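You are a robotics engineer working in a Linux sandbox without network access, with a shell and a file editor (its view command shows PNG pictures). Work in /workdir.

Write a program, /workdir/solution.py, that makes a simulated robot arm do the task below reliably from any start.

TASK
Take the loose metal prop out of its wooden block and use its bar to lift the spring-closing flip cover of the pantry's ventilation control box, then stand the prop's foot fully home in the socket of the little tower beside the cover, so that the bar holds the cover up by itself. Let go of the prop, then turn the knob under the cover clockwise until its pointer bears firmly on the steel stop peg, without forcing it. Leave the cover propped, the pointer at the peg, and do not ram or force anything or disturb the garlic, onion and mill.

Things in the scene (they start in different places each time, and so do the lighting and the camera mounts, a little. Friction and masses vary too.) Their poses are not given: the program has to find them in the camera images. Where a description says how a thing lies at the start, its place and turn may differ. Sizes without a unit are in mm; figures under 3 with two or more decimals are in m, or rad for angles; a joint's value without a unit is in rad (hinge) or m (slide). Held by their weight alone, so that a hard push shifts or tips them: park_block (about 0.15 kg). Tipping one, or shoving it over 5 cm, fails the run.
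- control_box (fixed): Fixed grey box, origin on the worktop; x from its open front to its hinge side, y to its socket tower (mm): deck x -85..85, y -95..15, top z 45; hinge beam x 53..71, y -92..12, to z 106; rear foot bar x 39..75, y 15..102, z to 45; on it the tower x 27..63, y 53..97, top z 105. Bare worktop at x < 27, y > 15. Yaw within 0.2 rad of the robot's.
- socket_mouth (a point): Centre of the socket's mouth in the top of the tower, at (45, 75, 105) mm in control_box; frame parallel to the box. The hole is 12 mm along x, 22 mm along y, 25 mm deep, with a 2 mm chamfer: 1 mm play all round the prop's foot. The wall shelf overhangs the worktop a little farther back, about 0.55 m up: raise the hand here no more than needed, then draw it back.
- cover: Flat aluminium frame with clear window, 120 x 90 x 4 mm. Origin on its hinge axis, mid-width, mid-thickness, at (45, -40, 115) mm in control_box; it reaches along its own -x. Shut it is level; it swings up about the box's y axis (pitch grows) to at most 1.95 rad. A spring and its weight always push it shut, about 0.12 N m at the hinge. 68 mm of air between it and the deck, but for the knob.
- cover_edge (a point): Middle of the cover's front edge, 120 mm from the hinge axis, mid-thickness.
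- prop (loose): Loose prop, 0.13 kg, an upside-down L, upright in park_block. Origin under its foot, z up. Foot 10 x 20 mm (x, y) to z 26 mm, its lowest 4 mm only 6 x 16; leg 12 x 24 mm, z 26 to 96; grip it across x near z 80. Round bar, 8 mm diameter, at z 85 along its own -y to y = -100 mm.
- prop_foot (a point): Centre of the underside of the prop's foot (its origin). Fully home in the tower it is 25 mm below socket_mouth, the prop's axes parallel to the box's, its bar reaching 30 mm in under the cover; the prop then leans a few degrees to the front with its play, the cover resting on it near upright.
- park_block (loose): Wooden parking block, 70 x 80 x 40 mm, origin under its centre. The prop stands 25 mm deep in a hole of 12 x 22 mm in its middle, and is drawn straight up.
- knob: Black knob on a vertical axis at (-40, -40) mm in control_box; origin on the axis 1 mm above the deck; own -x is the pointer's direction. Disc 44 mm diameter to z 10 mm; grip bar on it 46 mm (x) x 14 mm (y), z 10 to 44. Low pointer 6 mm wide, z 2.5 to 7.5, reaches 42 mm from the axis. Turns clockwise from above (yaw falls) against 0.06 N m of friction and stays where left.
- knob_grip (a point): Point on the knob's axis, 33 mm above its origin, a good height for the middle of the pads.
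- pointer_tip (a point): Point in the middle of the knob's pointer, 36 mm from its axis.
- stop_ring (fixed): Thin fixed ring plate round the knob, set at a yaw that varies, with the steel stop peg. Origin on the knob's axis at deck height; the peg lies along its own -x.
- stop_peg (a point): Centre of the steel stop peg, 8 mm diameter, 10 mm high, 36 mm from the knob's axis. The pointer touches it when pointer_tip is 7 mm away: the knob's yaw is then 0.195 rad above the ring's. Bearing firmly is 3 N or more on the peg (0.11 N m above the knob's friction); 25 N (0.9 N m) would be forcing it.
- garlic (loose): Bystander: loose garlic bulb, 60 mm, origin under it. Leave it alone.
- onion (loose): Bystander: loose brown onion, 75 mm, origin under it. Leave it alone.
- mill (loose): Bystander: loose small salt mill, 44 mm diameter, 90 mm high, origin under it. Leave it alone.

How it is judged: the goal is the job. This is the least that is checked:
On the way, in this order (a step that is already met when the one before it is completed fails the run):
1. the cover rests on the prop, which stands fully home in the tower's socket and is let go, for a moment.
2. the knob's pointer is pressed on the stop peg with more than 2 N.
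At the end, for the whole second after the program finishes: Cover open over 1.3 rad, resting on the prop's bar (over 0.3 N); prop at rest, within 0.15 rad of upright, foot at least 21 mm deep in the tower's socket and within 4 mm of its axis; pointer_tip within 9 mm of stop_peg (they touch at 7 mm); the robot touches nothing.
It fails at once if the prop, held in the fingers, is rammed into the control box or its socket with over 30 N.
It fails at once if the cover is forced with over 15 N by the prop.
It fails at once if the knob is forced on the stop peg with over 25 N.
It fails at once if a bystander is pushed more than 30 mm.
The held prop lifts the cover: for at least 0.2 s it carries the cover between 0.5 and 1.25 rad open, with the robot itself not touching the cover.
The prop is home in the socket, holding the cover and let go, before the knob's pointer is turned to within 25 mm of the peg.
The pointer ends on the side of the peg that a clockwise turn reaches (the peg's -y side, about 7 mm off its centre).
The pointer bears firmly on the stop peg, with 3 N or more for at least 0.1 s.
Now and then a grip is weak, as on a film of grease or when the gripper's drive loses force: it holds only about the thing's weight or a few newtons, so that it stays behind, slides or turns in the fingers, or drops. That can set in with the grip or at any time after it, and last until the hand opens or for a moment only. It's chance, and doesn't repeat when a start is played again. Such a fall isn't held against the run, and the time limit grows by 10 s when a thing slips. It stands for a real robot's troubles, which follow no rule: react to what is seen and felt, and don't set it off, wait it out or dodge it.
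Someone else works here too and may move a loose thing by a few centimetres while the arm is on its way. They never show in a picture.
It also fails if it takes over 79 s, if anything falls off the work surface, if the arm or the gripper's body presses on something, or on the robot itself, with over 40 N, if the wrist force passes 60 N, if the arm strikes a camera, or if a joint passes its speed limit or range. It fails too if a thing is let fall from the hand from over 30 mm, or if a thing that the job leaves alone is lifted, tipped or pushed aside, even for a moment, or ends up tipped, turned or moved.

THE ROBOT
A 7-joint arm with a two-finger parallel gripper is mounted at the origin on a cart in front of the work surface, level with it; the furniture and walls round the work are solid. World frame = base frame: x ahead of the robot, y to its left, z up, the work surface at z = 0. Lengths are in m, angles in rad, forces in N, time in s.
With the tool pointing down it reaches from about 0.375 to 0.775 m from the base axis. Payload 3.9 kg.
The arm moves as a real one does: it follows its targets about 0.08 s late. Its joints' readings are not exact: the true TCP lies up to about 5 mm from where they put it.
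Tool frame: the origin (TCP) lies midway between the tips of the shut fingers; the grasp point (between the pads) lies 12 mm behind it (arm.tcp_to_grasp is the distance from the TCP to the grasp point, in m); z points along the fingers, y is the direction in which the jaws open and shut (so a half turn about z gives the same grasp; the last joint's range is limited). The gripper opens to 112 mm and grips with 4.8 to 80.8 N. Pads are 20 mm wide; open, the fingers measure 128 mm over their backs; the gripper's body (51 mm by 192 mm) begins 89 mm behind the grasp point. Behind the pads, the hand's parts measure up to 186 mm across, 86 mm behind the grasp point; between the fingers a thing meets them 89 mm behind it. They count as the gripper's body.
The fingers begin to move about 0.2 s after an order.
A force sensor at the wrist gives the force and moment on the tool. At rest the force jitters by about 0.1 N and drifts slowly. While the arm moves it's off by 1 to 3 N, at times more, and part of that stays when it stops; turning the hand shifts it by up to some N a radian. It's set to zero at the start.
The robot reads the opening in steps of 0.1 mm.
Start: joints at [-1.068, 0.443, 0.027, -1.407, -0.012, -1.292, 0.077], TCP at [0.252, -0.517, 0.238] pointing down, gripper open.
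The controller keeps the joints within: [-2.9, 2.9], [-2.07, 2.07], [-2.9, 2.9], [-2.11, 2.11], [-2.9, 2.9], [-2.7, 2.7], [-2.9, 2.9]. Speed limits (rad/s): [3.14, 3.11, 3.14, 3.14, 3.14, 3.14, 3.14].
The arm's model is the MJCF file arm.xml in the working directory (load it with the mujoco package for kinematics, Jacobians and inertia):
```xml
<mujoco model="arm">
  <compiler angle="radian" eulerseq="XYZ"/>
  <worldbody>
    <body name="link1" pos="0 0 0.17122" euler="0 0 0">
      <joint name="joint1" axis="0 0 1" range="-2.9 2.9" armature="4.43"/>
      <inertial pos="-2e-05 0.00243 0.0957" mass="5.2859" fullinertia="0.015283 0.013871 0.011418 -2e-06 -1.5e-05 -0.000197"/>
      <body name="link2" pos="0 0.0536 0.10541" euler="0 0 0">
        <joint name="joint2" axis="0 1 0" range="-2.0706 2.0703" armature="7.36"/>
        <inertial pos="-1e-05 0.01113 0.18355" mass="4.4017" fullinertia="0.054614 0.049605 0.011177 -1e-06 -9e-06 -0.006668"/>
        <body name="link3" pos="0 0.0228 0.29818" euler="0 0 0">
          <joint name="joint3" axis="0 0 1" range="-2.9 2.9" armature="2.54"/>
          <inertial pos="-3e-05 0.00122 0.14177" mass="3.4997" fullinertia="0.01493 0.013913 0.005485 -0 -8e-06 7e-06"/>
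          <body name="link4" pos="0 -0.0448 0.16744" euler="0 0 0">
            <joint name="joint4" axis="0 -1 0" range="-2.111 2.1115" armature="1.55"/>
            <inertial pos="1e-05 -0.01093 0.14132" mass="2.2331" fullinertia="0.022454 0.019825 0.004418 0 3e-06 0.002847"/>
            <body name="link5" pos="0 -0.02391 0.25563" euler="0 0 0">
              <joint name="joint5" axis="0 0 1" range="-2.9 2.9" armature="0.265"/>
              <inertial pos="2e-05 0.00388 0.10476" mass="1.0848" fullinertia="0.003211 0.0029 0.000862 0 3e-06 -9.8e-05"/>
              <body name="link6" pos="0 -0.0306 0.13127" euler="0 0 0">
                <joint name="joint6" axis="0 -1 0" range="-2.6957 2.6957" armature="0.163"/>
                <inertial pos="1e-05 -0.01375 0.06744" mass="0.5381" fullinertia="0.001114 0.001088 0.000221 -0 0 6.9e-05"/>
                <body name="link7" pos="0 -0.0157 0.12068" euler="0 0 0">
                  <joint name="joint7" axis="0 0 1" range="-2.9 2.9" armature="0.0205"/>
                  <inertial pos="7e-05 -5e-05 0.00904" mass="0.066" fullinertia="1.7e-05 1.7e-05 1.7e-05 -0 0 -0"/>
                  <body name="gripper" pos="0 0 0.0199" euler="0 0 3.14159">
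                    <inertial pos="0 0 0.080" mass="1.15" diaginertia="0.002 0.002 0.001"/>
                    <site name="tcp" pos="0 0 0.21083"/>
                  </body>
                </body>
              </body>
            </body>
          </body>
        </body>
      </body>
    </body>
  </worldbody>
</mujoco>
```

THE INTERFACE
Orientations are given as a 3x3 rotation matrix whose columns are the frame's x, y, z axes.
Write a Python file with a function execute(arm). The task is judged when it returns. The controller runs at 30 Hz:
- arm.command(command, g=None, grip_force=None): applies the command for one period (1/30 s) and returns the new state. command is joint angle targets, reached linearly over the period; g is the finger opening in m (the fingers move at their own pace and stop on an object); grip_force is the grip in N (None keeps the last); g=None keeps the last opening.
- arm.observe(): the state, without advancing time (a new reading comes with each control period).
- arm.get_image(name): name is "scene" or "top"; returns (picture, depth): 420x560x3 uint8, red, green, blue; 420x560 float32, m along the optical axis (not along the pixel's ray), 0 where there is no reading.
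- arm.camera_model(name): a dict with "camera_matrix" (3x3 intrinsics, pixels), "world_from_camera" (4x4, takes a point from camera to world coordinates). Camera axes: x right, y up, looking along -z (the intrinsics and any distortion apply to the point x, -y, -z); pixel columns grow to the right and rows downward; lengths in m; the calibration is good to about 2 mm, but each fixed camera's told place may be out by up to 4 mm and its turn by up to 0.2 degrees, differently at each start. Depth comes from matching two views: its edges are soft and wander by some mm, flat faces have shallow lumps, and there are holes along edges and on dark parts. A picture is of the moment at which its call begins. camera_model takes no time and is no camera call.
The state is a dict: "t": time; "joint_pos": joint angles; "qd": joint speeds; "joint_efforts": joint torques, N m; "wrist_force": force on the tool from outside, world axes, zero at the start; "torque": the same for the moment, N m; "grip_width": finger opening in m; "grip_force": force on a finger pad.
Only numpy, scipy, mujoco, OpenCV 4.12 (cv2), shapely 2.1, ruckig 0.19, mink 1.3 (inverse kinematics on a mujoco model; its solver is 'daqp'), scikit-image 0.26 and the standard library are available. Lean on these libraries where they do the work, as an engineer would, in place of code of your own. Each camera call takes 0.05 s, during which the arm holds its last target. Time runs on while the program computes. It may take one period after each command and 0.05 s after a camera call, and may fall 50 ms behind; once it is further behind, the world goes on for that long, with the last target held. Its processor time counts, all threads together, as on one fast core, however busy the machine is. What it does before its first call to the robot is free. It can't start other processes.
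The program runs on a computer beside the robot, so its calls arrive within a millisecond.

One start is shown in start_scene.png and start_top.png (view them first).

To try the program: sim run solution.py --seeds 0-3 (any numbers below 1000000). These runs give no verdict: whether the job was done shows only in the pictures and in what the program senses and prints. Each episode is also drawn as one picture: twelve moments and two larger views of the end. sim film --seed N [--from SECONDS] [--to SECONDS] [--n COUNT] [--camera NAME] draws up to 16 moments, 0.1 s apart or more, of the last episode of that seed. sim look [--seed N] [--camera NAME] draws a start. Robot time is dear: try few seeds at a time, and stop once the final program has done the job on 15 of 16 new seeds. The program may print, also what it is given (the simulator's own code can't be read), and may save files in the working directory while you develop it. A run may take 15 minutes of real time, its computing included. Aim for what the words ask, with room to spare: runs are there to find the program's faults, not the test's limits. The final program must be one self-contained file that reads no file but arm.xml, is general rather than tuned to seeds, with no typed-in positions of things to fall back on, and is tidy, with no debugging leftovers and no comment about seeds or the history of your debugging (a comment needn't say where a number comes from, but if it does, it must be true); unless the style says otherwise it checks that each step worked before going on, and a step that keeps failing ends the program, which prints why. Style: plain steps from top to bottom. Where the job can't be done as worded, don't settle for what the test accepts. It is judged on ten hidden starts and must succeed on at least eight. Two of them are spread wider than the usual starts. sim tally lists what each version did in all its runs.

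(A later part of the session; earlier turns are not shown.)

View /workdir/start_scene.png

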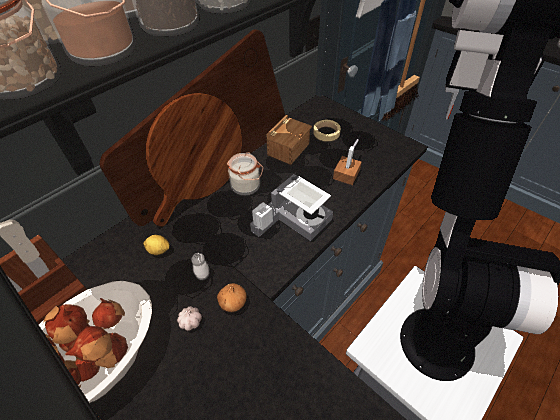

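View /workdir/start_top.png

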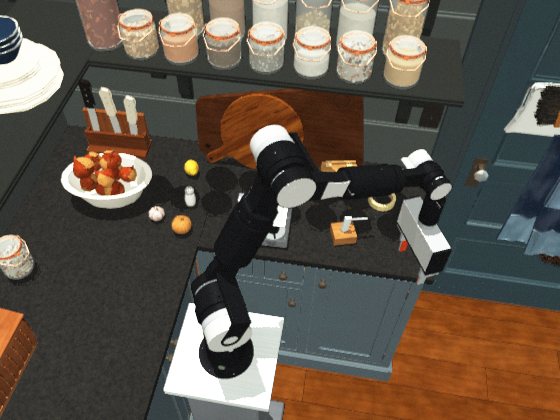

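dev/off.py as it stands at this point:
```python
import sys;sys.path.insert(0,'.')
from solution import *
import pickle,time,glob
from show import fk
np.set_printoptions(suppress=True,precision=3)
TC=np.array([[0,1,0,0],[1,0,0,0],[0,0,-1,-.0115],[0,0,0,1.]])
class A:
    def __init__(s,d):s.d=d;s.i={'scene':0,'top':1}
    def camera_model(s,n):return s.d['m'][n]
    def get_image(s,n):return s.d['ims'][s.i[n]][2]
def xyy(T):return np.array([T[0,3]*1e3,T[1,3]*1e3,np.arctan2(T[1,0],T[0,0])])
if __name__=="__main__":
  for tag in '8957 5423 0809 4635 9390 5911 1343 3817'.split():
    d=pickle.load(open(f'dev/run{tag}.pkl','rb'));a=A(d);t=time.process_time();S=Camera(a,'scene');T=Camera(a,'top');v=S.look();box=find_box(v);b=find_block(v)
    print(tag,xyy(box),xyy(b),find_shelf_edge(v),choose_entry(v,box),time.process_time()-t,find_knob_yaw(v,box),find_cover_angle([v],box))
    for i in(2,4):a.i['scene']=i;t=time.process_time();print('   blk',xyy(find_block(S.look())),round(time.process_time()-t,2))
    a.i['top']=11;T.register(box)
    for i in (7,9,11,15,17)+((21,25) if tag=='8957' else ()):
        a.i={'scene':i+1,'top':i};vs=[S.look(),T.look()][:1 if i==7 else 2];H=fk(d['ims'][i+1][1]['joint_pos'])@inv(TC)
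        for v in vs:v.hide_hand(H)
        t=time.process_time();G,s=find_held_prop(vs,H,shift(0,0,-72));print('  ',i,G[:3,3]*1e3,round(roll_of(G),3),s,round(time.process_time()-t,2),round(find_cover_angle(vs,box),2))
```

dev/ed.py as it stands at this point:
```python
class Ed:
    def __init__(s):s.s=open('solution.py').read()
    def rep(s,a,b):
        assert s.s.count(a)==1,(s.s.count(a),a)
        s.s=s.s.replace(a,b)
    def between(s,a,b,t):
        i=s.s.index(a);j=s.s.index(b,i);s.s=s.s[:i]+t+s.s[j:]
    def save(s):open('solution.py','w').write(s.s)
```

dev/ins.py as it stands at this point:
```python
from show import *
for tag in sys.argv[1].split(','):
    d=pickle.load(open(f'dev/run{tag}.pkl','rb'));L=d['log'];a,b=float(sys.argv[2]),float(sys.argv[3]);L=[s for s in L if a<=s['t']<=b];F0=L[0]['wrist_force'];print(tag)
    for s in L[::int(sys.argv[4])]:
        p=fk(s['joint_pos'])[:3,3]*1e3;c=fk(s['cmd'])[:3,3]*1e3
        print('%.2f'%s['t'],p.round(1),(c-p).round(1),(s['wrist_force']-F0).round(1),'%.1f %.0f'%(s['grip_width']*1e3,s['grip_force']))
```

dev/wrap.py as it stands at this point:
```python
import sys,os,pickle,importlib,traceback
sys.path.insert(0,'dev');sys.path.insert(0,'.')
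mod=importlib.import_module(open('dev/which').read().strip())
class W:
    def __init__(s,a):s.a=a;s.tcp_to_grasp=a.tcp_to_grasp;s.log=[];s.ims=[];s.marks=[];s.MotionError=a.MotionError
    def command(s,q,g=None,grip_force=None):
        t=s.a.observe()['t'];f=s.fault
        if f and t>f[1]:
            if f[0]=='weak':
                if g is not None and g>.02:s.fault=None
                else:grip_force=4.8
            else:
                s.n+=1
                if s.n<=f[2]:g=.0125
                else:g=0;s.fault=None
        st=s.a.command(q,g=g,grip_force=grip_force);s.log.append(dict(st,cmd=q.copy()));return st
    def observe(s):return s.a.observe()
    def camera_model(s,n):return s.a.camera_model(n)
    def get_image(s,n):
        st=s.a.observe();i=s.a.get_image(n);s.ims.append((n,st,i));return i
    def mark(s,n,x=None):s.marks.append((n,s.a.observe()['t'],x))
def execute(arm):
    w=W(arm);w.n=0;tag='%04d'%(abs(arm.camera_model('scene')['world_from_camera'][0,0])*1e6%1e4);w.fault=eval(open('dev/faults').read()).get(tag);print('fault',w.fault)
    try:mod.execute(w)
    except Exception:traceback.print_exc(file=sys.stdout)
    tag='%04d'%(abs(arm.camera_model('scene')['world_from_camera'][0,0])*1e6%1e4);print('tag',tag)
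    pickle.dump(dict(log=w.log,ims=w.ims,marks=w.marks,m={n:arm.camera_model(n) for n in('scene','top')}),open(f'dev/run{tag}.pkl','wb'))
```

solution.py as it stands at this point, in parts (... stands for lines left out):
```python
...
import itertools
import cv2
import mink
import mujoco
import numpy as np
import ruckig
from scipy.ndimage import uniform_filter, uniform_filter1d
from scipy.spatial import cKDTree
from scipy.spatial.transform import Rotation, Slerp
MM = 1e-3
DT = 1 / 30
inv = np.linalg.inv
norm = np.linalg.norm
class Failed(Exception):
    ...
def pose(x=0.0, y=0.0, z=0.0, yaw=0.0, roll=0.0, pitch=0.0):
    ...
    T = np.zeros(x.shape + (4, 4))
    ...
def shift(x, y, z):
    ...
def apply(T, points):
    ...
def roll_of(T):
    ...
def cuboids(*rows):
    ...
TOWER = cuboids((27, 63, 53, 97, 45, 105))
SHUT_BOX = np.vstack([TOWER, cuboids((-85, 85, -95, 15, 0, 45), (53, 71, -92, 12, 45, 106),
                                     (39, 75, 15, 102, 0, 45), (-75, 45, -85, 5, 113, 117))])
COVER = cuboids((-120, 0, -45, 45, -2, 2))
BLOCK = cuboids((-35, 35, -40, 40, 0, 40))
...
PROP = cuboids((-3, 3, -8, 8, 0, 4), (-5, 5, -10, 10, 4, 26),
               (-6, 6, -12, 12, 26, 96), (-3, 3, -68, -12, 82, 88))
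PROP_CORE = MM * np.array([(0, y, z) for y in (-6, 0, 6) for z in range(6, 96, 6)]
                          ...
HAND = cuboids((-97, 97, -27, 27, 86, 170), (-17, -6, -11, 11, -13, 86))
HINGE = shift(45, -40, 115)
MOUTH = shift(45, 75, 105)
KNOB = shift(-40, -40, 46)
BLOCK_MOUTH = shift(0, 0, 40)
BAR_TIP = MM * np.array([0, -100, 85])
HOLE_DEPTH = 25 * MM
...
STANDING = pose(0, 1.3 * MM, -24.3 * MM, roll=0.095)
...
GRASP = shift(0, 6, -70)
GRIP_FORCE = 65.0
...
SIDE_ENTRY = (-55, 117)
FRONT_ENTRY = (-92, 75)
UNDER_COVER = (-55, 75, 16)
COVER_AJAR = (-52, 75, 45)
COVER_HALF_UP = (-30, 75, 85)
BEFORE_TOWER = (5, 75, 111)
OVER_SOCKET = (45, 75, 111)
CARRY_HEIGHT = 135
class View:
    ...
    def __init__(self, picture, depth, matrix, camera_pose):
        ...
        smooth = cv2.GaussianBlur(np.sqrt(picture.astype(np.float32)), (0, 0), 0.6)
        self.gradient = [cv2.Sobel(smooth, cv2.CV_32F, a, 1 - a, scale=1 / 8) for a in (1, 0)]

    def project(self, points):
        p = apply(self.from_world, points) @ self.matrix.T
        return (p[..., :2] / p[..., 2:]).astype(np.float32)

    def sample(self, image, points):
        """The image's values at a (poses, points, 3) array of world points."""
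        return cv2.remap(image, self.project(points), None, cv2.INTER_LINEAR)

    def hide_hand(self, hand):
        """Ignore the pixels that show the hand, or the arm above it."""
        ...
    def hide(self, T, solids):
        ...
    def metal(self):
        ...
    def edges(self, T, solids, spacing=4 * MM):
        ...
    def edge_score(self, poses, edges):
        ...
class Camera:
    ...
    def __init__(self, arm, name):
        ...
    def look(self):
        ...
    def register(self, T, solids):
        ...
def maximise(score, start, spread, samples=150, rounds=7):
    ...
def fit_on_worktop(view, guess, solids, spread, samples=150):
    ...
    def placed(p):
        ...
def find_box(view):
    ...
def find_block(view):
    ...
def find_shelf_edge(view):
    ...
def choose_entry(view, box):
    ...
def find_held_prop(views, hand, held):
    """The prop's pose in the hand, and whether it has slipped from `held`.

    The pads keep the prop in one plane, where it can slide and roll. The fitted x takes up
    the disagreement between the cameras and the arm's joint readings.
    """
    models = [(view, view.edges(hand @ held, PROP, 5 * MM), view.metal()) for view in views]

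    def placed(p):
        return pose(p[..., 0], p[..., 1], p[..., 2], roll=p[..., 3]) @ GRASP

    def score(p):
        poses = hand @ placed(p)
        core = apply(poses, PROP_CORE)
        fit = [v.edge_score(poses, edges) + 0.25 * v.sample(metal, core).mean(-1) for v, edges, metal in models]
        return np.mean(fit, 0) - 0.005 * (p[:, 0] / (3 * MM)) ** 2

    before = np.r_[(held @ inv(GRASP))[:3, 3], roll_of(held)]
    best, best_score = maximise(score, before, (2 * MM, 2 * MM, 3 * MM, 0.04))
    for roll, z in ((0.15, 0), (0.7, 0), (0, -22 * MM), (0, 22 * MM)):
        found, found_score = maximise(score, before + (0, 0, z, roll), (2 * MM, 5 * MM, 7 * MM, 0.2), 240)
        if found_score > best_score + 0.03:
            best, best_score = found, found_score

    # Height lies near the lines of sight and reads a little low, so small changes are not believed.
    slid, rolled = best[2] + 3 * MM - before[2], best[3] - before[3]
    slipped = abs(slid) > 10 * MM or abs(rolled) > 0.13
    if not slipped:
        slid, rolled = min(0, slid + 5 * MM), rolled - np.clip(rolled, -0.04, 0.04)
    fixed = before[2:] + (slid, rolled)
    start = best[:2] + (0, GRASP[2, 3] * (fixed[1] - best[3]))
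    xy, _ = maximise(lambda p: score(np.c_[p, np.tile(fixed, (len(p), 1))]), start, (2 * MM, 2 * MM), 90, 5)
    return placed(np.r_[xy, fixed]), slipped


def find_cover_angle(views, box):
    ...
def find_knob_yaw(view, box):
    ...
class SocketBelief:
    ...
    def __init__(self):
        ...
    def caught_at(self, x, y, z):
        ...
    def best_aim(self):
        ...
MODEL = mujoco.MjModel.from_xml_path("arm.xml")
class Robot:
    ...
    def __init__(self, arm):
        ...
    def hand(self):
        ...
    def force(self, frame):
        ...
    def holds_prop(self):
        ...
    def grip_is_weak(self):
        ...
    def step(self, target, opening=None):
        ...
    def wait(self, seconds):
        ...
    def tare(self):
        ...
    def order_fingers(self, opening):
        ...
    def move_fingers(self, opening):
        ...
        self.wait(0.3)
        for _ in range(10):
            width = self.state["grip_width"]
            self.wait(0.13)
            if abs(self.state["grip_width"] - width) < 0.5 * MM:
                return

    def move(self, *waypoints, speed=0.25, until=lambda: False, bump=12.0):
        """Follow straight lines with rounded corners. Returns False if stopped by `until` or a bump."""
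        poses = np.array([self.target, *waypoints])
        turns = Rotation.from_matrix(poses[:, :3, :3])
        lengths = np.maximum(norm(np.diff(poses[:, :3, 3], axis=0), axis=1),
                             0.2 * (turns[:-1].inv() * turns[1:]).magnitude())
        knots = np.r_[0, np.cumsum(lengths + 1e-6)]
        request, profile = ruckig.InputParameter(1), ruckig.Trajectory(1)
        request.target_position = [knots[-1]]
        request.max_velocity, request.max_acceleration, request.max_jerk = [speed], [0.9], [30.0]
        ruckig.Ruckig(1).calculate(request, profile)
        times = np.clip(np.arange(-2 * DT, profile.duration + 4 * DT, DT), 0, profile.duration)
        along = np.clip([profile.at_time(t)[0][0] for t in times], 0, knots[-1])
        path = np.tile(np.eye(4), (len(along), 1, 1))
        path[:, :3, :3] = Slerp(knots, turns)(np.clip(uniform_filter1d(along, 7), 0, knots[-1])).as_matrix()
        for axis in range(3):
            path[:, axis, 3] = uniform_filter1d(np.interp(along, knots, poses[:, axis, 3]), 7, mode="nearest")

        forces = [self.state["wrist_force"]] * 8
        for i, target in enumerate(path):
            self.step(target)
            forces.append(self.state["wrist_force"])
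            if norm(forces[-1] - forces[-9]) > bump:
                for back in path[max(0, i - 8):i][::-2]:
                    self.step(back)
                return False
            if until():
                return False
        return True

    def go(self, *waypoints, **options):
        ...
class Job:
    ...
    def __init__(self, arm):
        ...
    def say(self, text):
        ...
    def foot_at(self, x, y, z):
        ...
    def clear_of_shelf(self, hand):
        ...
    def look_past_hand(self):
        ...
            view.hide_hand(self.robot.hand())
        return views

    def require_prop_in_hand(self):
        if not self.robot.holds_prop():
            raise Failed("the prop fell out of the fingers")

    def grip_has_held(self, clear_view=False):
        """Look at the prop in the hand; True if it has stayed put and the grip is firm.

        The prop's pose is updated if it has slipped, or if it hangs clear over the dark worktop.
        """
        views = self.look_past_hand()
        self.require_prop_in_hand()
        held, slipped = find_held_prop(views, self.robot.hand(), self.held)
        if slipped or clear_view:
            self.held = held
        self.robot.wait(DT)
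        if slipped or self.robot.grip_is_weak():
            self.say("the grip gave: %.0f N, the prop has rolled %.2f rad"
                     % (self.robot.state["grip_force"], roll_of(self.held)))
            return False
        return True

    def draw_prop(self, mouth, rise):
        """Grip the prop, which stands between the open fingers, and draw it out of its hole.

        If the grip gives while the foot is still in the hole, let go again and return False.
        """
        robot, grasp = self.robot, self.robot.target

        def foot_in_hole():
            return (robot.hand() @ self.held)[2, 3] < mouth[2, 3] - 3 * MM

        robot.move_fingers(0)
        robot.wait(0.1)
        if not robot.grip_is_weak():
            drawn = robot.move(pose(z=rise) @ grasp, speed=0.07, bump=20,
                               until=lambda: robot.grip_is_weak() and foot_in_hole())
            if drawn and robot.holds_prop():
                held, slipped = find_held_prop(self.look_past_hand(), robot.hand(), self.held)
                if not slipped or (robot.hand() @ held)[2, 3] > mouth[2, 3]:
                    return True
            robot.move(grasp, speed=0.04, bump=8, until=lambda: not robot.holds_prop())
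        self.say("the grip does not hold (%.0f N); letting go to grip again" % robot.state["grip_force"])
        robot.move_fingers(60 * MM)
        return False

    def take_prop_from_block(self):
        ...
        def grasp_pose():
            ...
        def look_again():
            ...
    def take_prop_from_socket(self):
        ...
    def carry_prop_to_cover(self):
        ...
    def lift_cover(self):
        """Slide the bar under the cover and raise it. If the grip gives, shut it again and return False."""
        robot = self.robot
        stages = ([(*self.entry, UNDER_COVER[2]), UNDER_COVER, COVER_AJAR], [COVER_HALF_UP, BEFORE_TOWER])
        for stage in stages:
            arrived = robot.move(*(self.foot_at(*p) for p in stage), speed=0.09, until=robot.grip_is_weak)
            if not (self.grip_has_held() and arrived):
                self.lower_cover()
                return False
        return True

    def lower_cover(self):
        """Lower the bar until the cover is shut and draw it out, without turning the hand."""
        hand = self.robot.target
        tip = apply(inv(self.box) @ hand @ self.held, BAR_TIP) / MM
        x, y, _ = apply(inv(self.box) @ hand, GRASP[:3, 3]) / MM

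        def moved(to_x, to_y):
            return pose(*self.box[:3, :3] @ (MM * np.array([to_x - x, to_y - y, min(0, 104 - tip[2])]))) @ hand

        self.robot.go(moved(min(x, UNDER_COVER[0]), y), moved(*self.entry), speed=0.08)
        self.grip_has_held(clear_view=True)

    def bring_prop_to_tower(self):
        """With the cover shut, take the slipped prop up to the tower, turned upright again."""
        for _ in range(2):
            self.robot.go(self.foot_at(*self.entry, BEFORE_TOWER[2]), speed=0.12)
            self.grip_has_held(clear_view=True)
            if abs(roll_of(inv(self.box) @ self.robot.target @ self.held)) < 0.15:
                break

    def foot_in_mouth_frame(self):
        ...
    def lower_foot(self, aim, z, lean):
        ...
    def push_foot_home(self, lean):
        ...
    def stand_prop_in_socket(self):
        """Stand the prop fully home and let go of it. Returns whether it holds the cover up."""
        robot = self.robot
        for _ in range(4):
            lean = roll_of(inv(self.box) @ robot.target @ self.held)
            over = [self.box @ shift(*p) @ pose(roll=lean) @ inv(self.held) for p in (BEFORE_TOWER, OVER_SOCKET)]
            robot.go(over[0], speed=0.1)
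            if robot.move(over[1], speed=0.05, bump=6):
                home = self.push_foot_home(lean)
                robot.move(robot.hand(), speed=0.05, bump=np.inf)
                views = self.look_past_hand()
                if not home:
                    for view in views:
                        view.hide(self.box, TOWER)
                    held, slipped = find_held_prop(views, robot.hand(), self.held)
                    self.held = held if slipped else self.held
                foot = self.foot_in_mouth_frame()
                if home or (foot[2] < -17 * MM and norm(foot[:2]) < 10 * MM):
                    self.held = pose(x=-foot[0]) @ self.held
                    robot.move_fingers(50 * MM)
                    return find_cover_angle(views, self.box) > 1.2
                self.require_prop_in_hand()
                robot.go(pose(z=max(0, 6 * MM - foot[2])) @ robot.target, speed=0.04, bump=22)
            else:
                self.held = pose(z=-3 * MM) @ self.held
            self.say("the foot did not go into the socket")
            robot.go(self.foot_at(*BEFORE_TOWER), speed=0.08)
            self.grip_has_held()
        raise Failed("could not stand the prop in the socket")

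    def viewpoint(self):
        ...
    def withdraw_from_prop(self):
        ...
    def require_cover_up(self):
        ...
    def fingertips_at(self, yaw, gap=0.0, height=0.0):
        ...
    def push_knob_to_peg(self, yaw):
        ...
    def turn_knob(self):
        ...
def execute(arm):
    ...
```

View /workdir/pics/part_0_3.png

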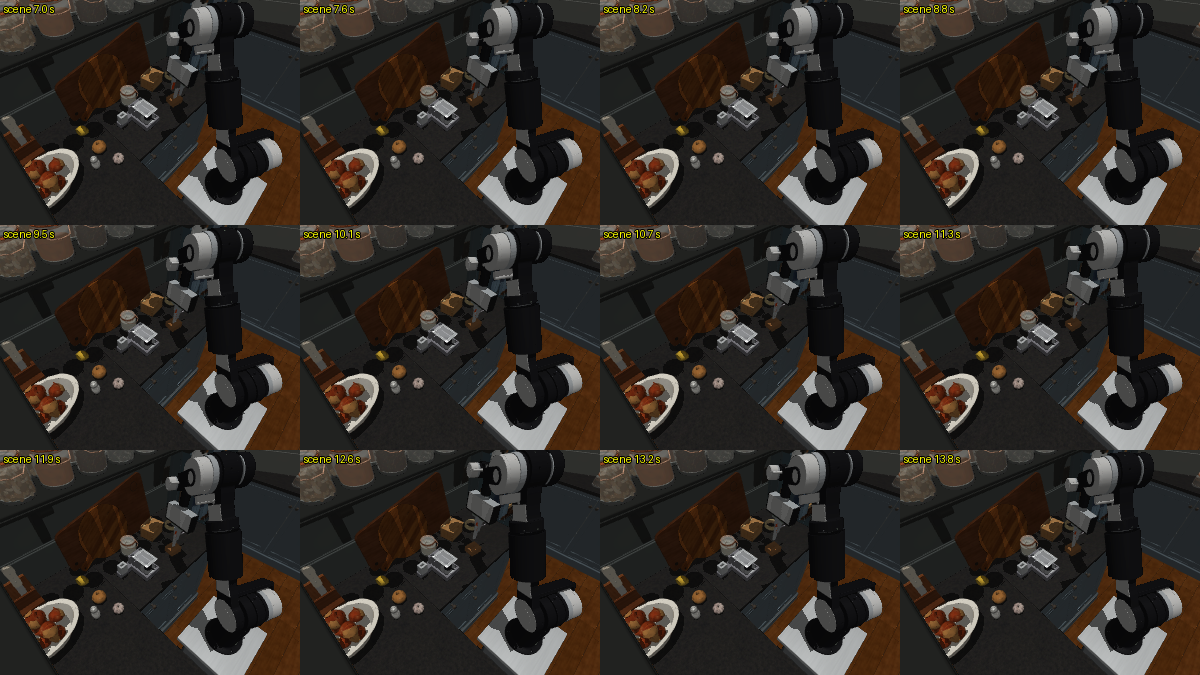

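```bash
cd /workdir; cat > dev/hp.py <<'E'
from off import *
import solution,per
frames=[]
for tag in sys.argv[1].split(','):
    d=pickle.load(open(f'dev/run{tag}.pkl','rb'));a=A(d);S=Camera(a,'scene');T=Camera(a,'top');a.i['scene']=2;v=S.look();box=find_box(v)
    ims=d['ims'];k=[i for i in range(5,len(ims)-1) if ims[i][0]=='top' and ims[i-1][0]=='top'];a.i['top']=k[0];T.register(box,SHUT_BOX)
    for i in range(4,len(ims)-1):
        if ims[i][0]=='scene' and ims[i+1][0]=='top' and 0.009<ims[i][1]['grip_width']<.016:
            a.i={'scene':i,'top':i+1};vs=[S.look(),T.look()];H=fk(ims[i][1]['joint_pos'])@inv(TC)
            for v in vs:v.hide_hand(H)
            t=time.process_time();G,s=find_held_prop(vs,H,GRASP);print(tag,round(ims[i][1]['t'],1),G[:3,3]*1e3,round(roll_of(G),3),s,round(time.process_time()-t,2))
            frames.append((tag,ims[i][1]['t'],vs,H,G))
def dr(v,H,G,dep):
    R=26;S=4;u,w=v.project(H[:3,3]+[0,-.02,-.02]).astype(int)
    im=v.picture[w-R:w+R+1,u-R:u+R+1,::-1]
    if dep:
        z=v.cloud[w-R:w+R+1,u-R:u+R+1,2]-H[2,3];im=cv2.applyColorMap(np.clip((z+.15)/.22*255,0,255).astype('u1'),cv2.COLORMAP_TURBO);im[v.depth[w-R:w+R+1,u-R:u+R+1]==0]=0
    im=cv2.resize(im,None,fx=S,fy=S,interpolation=0 if dep else 2)
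    for q in v.project(apply(H@G,v.edges(H@G,PROP)[0])):im[np.clip(int((q[1]-w+R+.5)*S),0,211),np.clip(int((q[0]-u+R+.5)*S),0,211)]=(255,255,255) if dep else (0,255,0)
    return im
R=[np.hstack([dr(v,H,G,dep) for v in vs for dep in(0,1)]) for _,_,vs,H,G in frames][:18]
if len(R)%2:R.append(R[0]*0)
cv2.imwrite('dev/a.png',np.vstack([np.hstack(R[i:i+2]) for i in range(0,len(R),2)]))
E
python dev/hp.py 0809,4635
```

View /workdir/dev/a.png

```text
0809 6.7 [ -3.939   5.175 -70.218] -0.052 False 0.44
0809 11.1 [ -3.176   1.986 -71.119] 0.0 False 0.37
0809 13.2 [ -3.457   2.778 -70.625] 0.0 False 0.37
0809 14.6 [ -4.192  21.984 -64.063] 0.271 True 0.38
0809 17.0 [ -1.19   38.853 -68.939] 0.534 True 0.42
0809 18.9 [ -3.611  38.362 -56.511] 0.578 True 0.42
0809 28.4 [  1.653  30.502 -76.388] 0.401 True 0.44
0809 32.8 [ -2.258   3.728 -70.   ] 0.0 False 0.41
0809 35.7 [  0.134   6.702 -71.993] 0.0 False 0.39
0809 37.8 [ -3.278   5.435 -71.022] 0.0 False 0.39
0809 39.8 [ -1.58    3.581 -71.007] -0.012 False 0.39
0809 50.9 [ -2.122   1.905 -74.209] -0.021 False 0.38
4635 6.5 [  0.795   7.189 -69.921] 0.012 False 0.4
4635 10.5 [  0.944   6.157 -70.   ] 0.0 False 0.4
4635 12.5 [ -1.916   7.764 -70.   ] 0.0 False 0.41
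4635 14.1 [  0.472   5.01  -70.   ] 0.0 False 0.43
4635 16.9 [ -1.287   7.25  -70.   ] 0.0 False 0.37
4635 18.7 [ -2.043   6.499 -70.   ] 0.0 False 0.35
4635 26.0 [  0.636   5.895 -70.213] 0.0 False 0.32
4635 29.3 [ -0.04    7.421 -70.005] 0.0 False 0.35
4635 32.3 [ -2.352   6.742 -70.298] 0.0 False 0.35
4635 34.4 [ -2.102   7.173 -70.   ] 0.0 False 0.38
4635 36.5 [ -3.092   4.469 -70.   ] 0.0 False 0.4
4635 42.7 [  0.795   3.177 -71.134] 0.0 False 0.41
```

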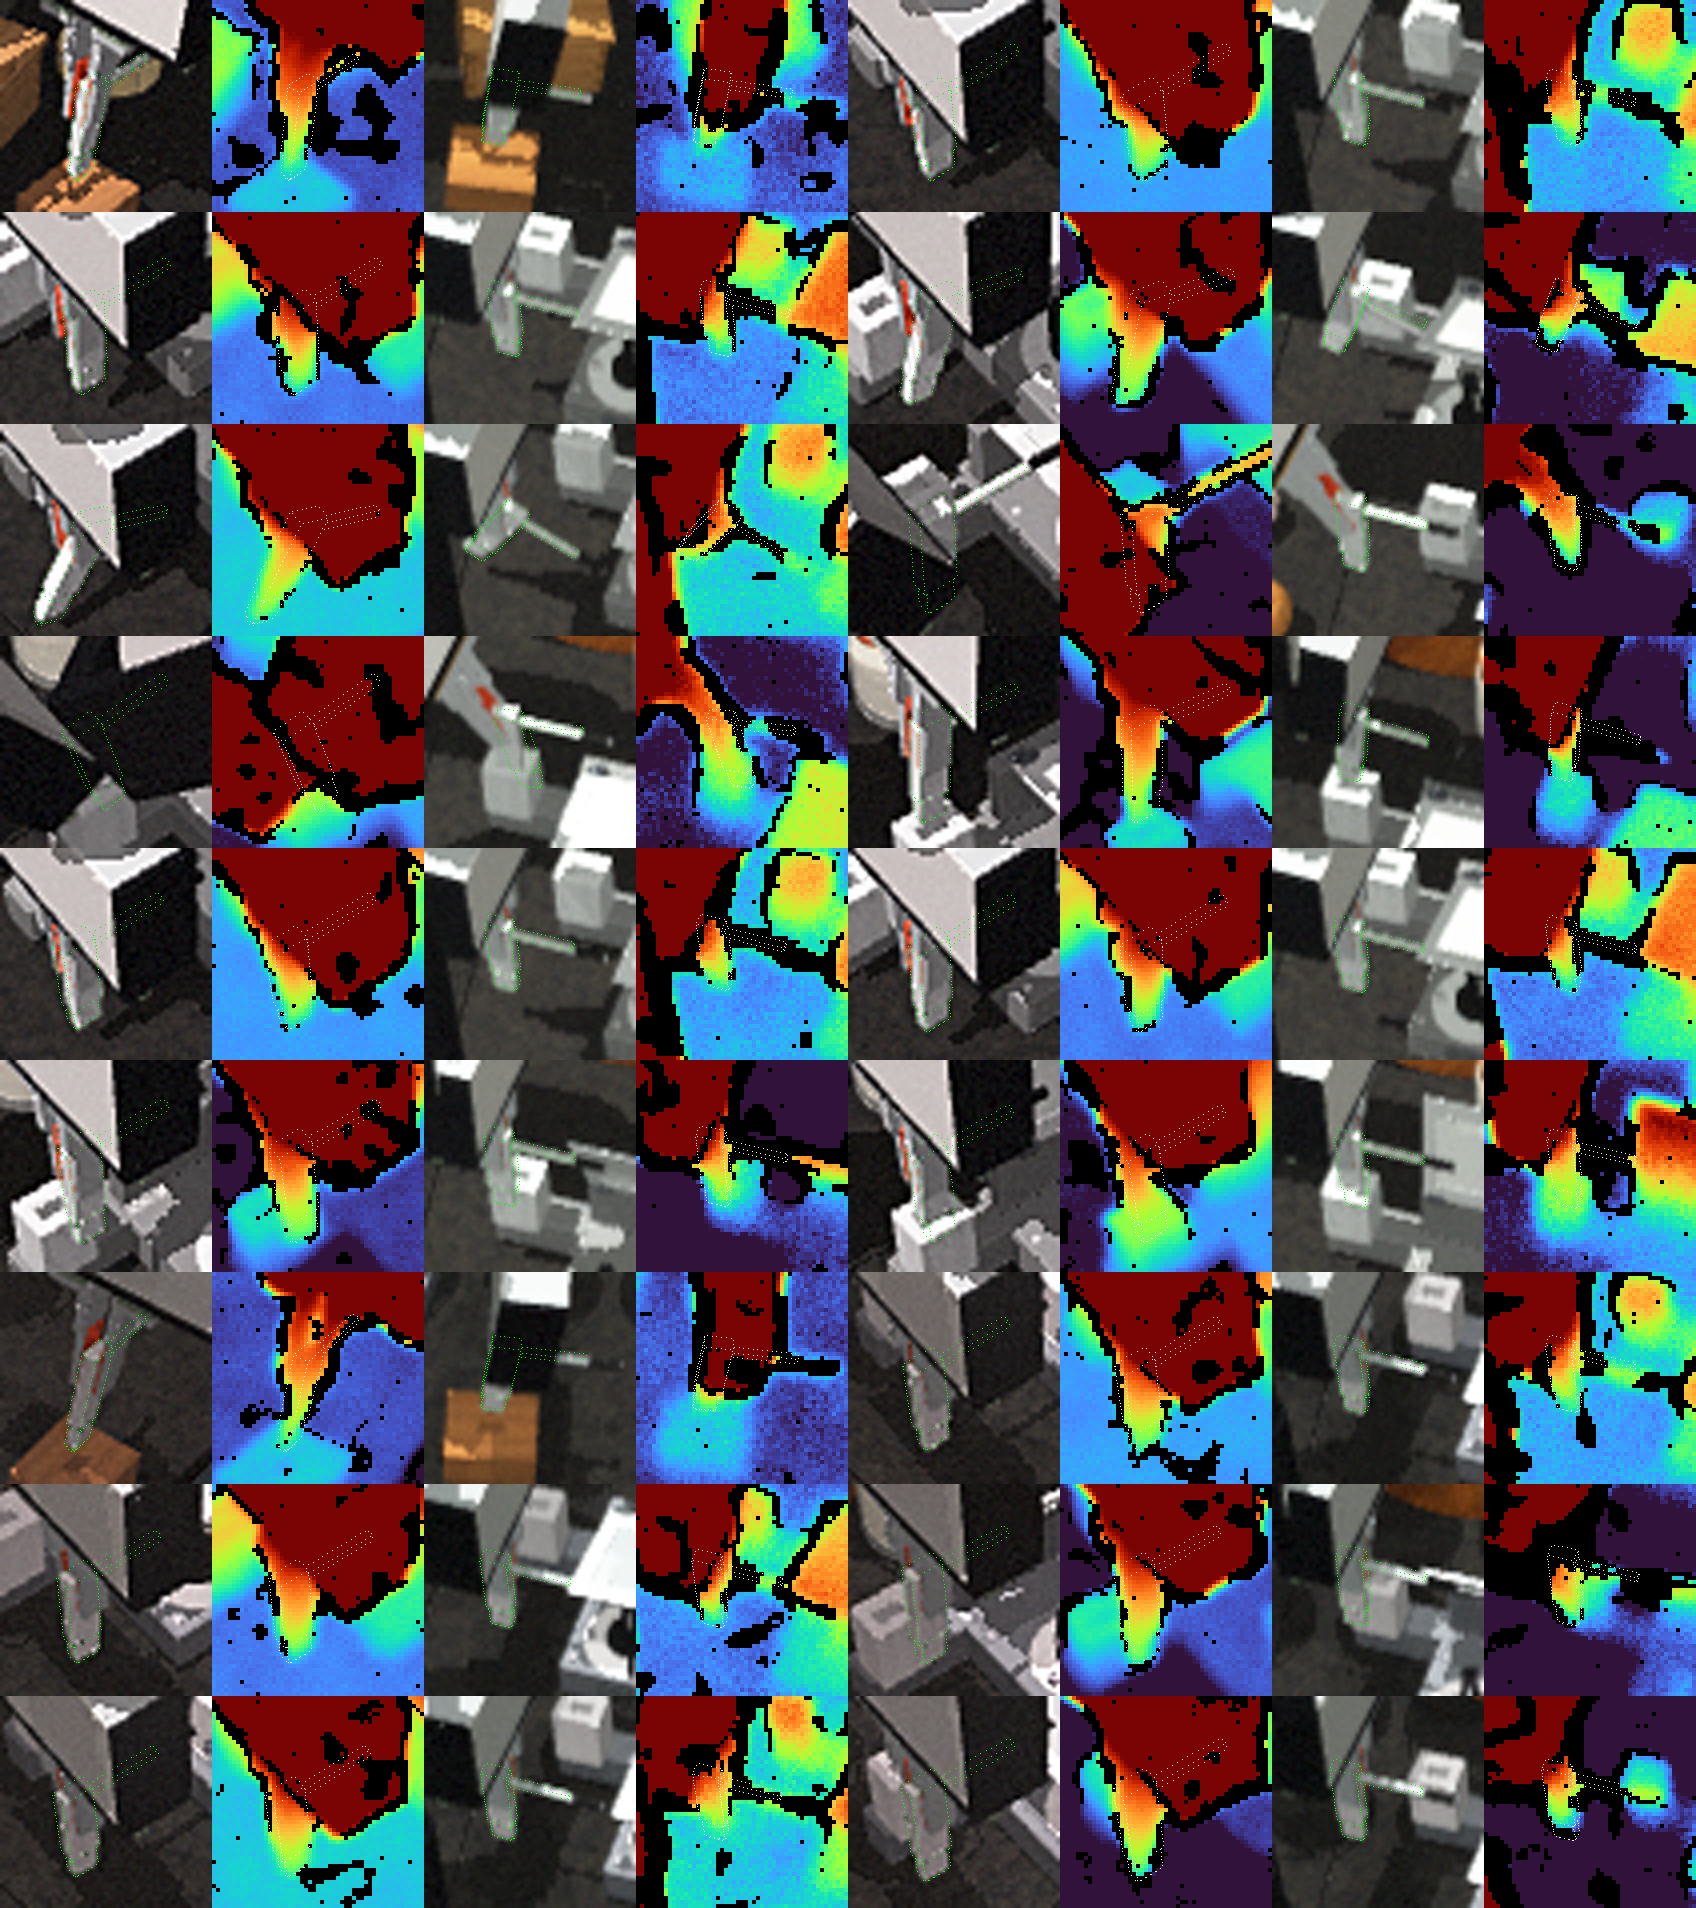

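```bash
cd /workdir; python - <<'E'
import sys;sys.path.insert(0,'dev')
from ed import Ed
e=Ed()
e.between("    def score(p):\n        poses = hand","    # Height lies",'''    def body_score(p):
        """The prop's core should look like metal, and the cameras should not see through it."""
        core, total = apply(hand @ placed(p), PROP_CORE), 0
        for view, _, metal in models:
            beyond = view.sample(view.depth, core, cv2.INTER_NEAREST) - apply(view.from_world, core)[..., 2]
            total += (view.sample(metal, core) - (beyond > 30 * MM)).mean(-1)
        return total / len(models)

    def score(p):
        outline = np.mean([view.edge_score(hand @ placed(p), edges) for view, edges, _ in models], 0)
        return outline + 0.25 * body_score(p) - 0.005 * ((p[:, 0] - before[0]) / (3 * MM)) ** 2

    before = np.r_[(held @ inv(GRASP))[:3, 3], roll_of(held)]
    spread = (1.5 * MM, 2 * MM, 3 * MM, 0.04)
    best, best_score = maximise(score, before, spread, 120, 6)
    grid = np.array(list(itertools.product([before[0]], np.arange(-12, 13, 3) * MM,
                                           np.arange(-32, 33, 4) * MM, np.arange(-0.5, 1.3, 0.06))))
    likely = grid[np.argsort(-body_score(grid))[:700]]
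    for start in likely[np.argsort(-score(likely))[:2]]:
        found, found_score = maximise(score, start, spread, 120, 6)
        if found_score > best_score + 0.03:
            best, best_score = found, found_score

''')
e.rep("def sample(self, image, points):","def sample(self, image, points, interpolation=cv2.INTER_LINEAR):")
e.rep("return cv2.remap(image, self.project(points), None, cv2.INTER_LINEAR)","return cv2.remap(image, self.project(points), None, interpolation)")
e.rep('''    def move(self, *w''','''    def open_fingers(self, opening):
        self.move_fingers(opening)
        if self.state["grip_width"] < opening - 5 * MM:
            raise Failed("the fingers did not open")

    def move(self, *w''')
e.rep("robot.move_fingers(60 * MM)","robot.open_fingers(60 * MM)");e.rep("robot.move_fingers(50 * MM)","robot.open_fingers(50 * MM)")
e.rep("                self.lower_cover()\n","                self.say(\"shutting the cover again to take a new grip\")\n                self.lower_cover()\n")
e.save()
E
python dev/hp.py 0809,4635,1343,2155,5423,5911
```

```text
0809 6.7 [ -3.284   6.089 -70.157] -0.032 False 0.29
0809 11.1 [ -2.879   1.921 -71.248] 0.0 False 0.28
0809 13.2 [ -3.635   2.858 -70.313] 0.0 False 0.3
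0809 14.6 [ -3.477  23.566 -68.627] 0.308 True 0.29
0809 17.0 [ -1.198  38.99  -68.526] 0.536 True 0.27
0809 18.9 [ -2.514  40.207 -58.952] 0.586 True 0.28
0809 28.4 [  0.468  29.258 -75.793] 0.389 True 0.28
0809 32.8 [ -1.462   3.007 -70.   ] 0.0 False 0.3
0809 35.7 [ -0.018   6.699 -71.585] 0.0 False 0.3
0809 37.8 [ -3.336   5.325 -70.862] 0.0 False 0.29
0809 39.8 [ -1.272   3.432 -71.003] -0.009 False 0.29
0809 50.9 [ -3.884   4.48  -71.504] 0.0 False 0.31
4635 6.5 [  0.647   6.866 -70.   ] 0.0 False 0.29
4635 10.5 [  0.51    6.525 -70.   ] 0.0 False 0.28
4635 12.5 [ -1.926   7.775 -70.   ] 0.0 False 0.31
4635 14.1 [ -1.871   5.498 -70.   ] 0.0 False 0.31
4635 16.9 [ -2.137   7.378 -70.   ] 0.0 False 0.29
4635 18.7 [ -1.843   6.354 -70.   ] 0.0 False 0.27
4635 26.0 [  0.152   2.473 -70.   ] 0.0 False 0.27
4635 29.3 [  0.306   6.825 -70.   ] 0.0 False 0.29
4635 32.3 [ -2.301   6.746 -70.244] 0.0 False 0.31
4635 34.4 [ -1.908   7.252 -70.   ] 0.0 False 0.32
4635 36.5 [ -3.084   4.45  -70.   ] 0.0 False 0.3
4635 42.7 [  0.006   6.101 -70.   ] 0.0 False 0.29
1343 6.9 [  4.515   6.567 -70.   ] 0.0 False 0.29
1343 10.2 [  2.538   7.829 -70.   ] 0.0 False 0.3
1343 11.3 [  2.879   7.355 -70.   ] 0.0 False 0.31
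1343 18.5 [  4.088  -0.659 -70.178] -0.038 False 0.3
1343 22.2 [  1.786   7.788 -70.   ] 0.0 False 0.32
1343 25.1 [  2.656   7.077 -70.   ] 0.0 False 0.28
1343 27.2 [  2.584   7.124 -70.   ] 0.0 False 0.27
1343 29.2 [  1.161   8.959 -70.   ] 0.0 False 0.29
1343 38.0 [  3.828  -0.761 -70.218] -0.053 False 0.31
2155 6.5 [  3.604   4.764 -70.   ] 0.0 False 0.3
2155 11.1 [  2.261   2.879 -70.   ] 0.0 False 0.29
2155 13.1 [  1.861   4.124 -70.   ] 0.0 False 0.29
2155 15.1 [  1.487   3.606 -70.   ] 0.0 False 0.31
2155 27.0 [  1.359   3.326 -70.   ] 0.0 False 0.3
5423 6.6 [  1.874   4.21  -70.   ] 0.0 False 0.29
5423 11.4 [  1.073   2.86  -70.   ] 0.0 False 0.33
5423 13.5 [  1.637   3.343 -70.   ] 0.0 False 0.32
5423 15.6 [  1.525   4.32  -70.   ] 0.0 False 0.32
5423 27.3 [  0.827   1.781 -70.   ] 0.0 False 0.33
5911 6.6 [ -0.999   4.535 -70.   ] 0.0 False 0.31
5911 11.4 [ -0.587   7.309 -70.   ] 0.0 False 0.31
5911 13.5 [ -0.779   7.518 -70.   ] 0.0 False 0.31
5911 15.6 [ -1.262   6.784 -70.   ] 0.0 False 0.28
5911 21.9 [ -1.164   7.271 -70.   ] 0.0 False 0.3
```

```bash
cd /workdir; python - <<'E'
import sys;sys.path.insert(0,'dev')
from ed import Ed
e=Ed()
e.rep("def grip_has_held(self, clear_view=False):","def grip_has_held(self, trust=0.0):")
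e.rep("The prop's pose is updated if it has slipped, or if it hangs clear over the dark worktop.","A slip replaces the prop's pose; otherwise the measured place gets the weight `trust`,\n        which is highest where the prop hangs clear over the dark worktop.")
e.rep('''        if slipped or clear_view:
            self.held = held
''','''        if not slipped:
            held[:3, 3] += (1 - trust) * (self.held - held)[:3, 3]
        if slipped or trust:
            self.held = held
''')
e.s=e.s.replace("clear_view=True","trust=0.75")
e.rep('''        stages = ([(*self.entry, UNDER_COVER[2]), UNDER_COVER, COVER_AJAR], [COVER_HALF_UP, BEFORE_TOWER])
        for stage in stages:''','''        ajar = [(*self.entry, UNDER_COVER[2]), UNDER_COVER, COVER_AJAR]
        for stage, trust in ((ajar, 0.4), ([COVER_HALF_UP, BEFORE_TOWER], 0.0)):''')
e.rep("self.grip_has_held() and arrived","self.grip_has_held(trust) and arrived")
e.save()
E
echo "{}" > dev/faults; sed -i "s/;print('fault',w.fault)/;w.fault and print('fault',w.fault)/" dev/wrap.py; sim run dev/wrap.py --seeds 10-21 | grep -v 'printed\|drawn'
```

```text
seed 10: ran (36.38 s, 1.6 s of it while the program computed)
  peaks (forces smoothed over 0.04 s; joint_speed as a share of its limit): {'wrist_N': 25.69, 'joint_speed': 0.54}
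     24.6 s  the cover stands at 1.44 rad
     34.7 s  the knob went from 0.37 to -0.94 rad
     35.1 s  the cover stands at 1.47 rad
     35.1 s  done
    tag 3741
seed 11: ran (40.4 s, 1.68 s of it while the program computed)
  peaks (forces smoothed over 0.04 s; joint_speed as a share of its limit): {'wrist_N': 22.64, 'joint_speed': 0.54}
      6.2 s  the grip does not hold (27 N); letting go to grip again
     28.6 s  the cover stands at 1.50 rad
     38.7 s  the knob went from 0.21 to -1.21 rad
     39.1 s  the cover stands at 1.50 rad
     39.1 s  done
    tag 9577
seed 12: ran (47.71 s, 1.69 s of it while the program computed)
  peaks (forces smoothed over 0.04 s; joint_speed as a share of its limit): {'wrist_N': 22.05, 'joint_speed': 0.54}
     19.3 s  the foot caught 4.5 mm down; aiming at [-1.5  0. ] mm
     21.8 s  the foot caught 4.3 mm down; aiming at [ 0.  -1.5] mm
     24.3 s  the foot caught 4.2 mm down; aiming at [-1.5 -1.5] mm
     26.9 s  the foot caught 4.2 mm down; aiming at [1. 1.] mm
     35.7 s  the cover stands at 1.50 rad
     46.0 s  the knob went from 0.24 to -1.26 rad
     46.4 s  the cover stands at 1.50 rad
     46.4 s  done
    tag 2997
seed 13: ran (40.73 s, 1.75 s of it while the program computed)
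  peaks (forces smoothed over 0.04 s; joint_speed as a share of its limit): {'wrist_N': 30.61, 'joint_speed': 0.52}
     19.2 s  the foot caught 5.9 mm down; aiming at [1.5 0. ] mm
     28.3 s  the cover stands at 1.50 rad
     39.0 s  the knob went from 0.24 to -1.29 rad
     39.4 s  the cover stands at 1.47 rad
     39.4 s  done
    tag 5068
seed 14: ran (38.83 s, 1.74 s of it while the program computed)
  peaks (forces smoothed over 0.04 s; joint_speed as a share of its limit): {'wrist_N': 28.11, 'joint_speed': 0.55}
      5.7 s  the grip does not hold (39 N); letting go to grip again
     27.4 s  the cover stands at 1.47 rad
     37.1 s  the knob went from 0.36 to -1.04 rad
     37.5 s  the cover stands at 1.47 rad
     37.5 s  done
    tag 1419
seed 15: ran (37.41 s, 1.62 s of it while the program computed)
  peaks (forces smoothed over 0.04 s; joint_speed as a share of its limit): {'wrist_N': 31.86, 'joint_speed': 0.53}
     25.0 s  the cover stands at 1.47 rad
     35.7 s  the knob went from 0.43 to -1.16 rad
     36.1 s  the cover stands at 1.47 rad
     36.1 s  done
    tag 7069
seed 16: ran (36.33 s, 1.54 s of it while the program computed)
  peaks (forces smoothed over 0.04 s; joint_speed as a share of its limit): {'wrist_N': 23.62, 'joint_speed': 0.5}
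     25.0 s  the cover stands at 1.50 rad
     34.6 s  the knob went from 0.60 to -0.95 rad
     35.0 s  the cover stands at 1.50 rad
     35.0 s  done
    tag 6101
seed 17: ran (36.86 s, 1.61 s of it while the program computed)
  peaks (forces smoothed over 0.04 s; joint_speed as a share of its limit): {'wrist_N': 26.48, 'joint_speed': 0.54}
     25.1 s  the cover stands at 1.50 rad
     35.2 s  the knob went from 0.31 to -1.05 rad
     35.6 s  the cover stands at 1.50 rad
     35.6 s  done
    tag 9628
seed 18: ran (28.29 s, 2.31 s of it while the program computed)
  peaks (forces smoothed over 0.04 s; joint_speed as a share of its limit): {'wrist_N': 31.84, 'joint_speed': 0.67}
      5.7 s  the grip does not hold (59 N); letting go to grip again
      9.6 s  the grip does not hold (64 N); letting go to grip again
     10.6 s  the block has moved
     21.6 s  shutting the cover again to take a new grip
     24.3 s  the grip gave: 65 N, the prop has rolled -0.46 rad
    stopped: the hand bumped into something at [0.535 0.036 0.157] m
    tag 6735
seed 19: ran (36.86 s, 1.57 s of it while the program computed)
  peaks (forces smoothed over 0.04 s; joint_speed as a share of its limit): {'wrist_N': 29.9, 'joint_speed': 0.55}
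     24.8 s  the cover stands at 1.47 rad
     35.2 s  the knob went from 0.50 to -1.08 rad
     35.6 s  the cover stands at 1.47 rad
     35.6 s  done
    tag 5051
seed 20: ran (36.5 s, 1.62 s of it while the program computed)
  peaks (forces smoothed over 0.04 s; joint_speed as a share of its limit): {'wrist_N': 27.57, 'joint_speed': 0.52}
     24.6 s  the cover stands at 1.47 rad
     34.8 s  the knob went from 0.25 to -0.93 rad
     35.2 s  the cover stands at 1.47 rad
     35.2 s  done
    tag 8223
seed 21: ran (5.4 s, 0.52 s of it while the program computed)
  peaks (forces smoothed over 0.04 s; joint_speed as a share of its limit): {'wrist_N': 1.23, 'joint_speed': 0.56}
    stopped: the wooden block is not to be seen
    tag 3520
12 run
```

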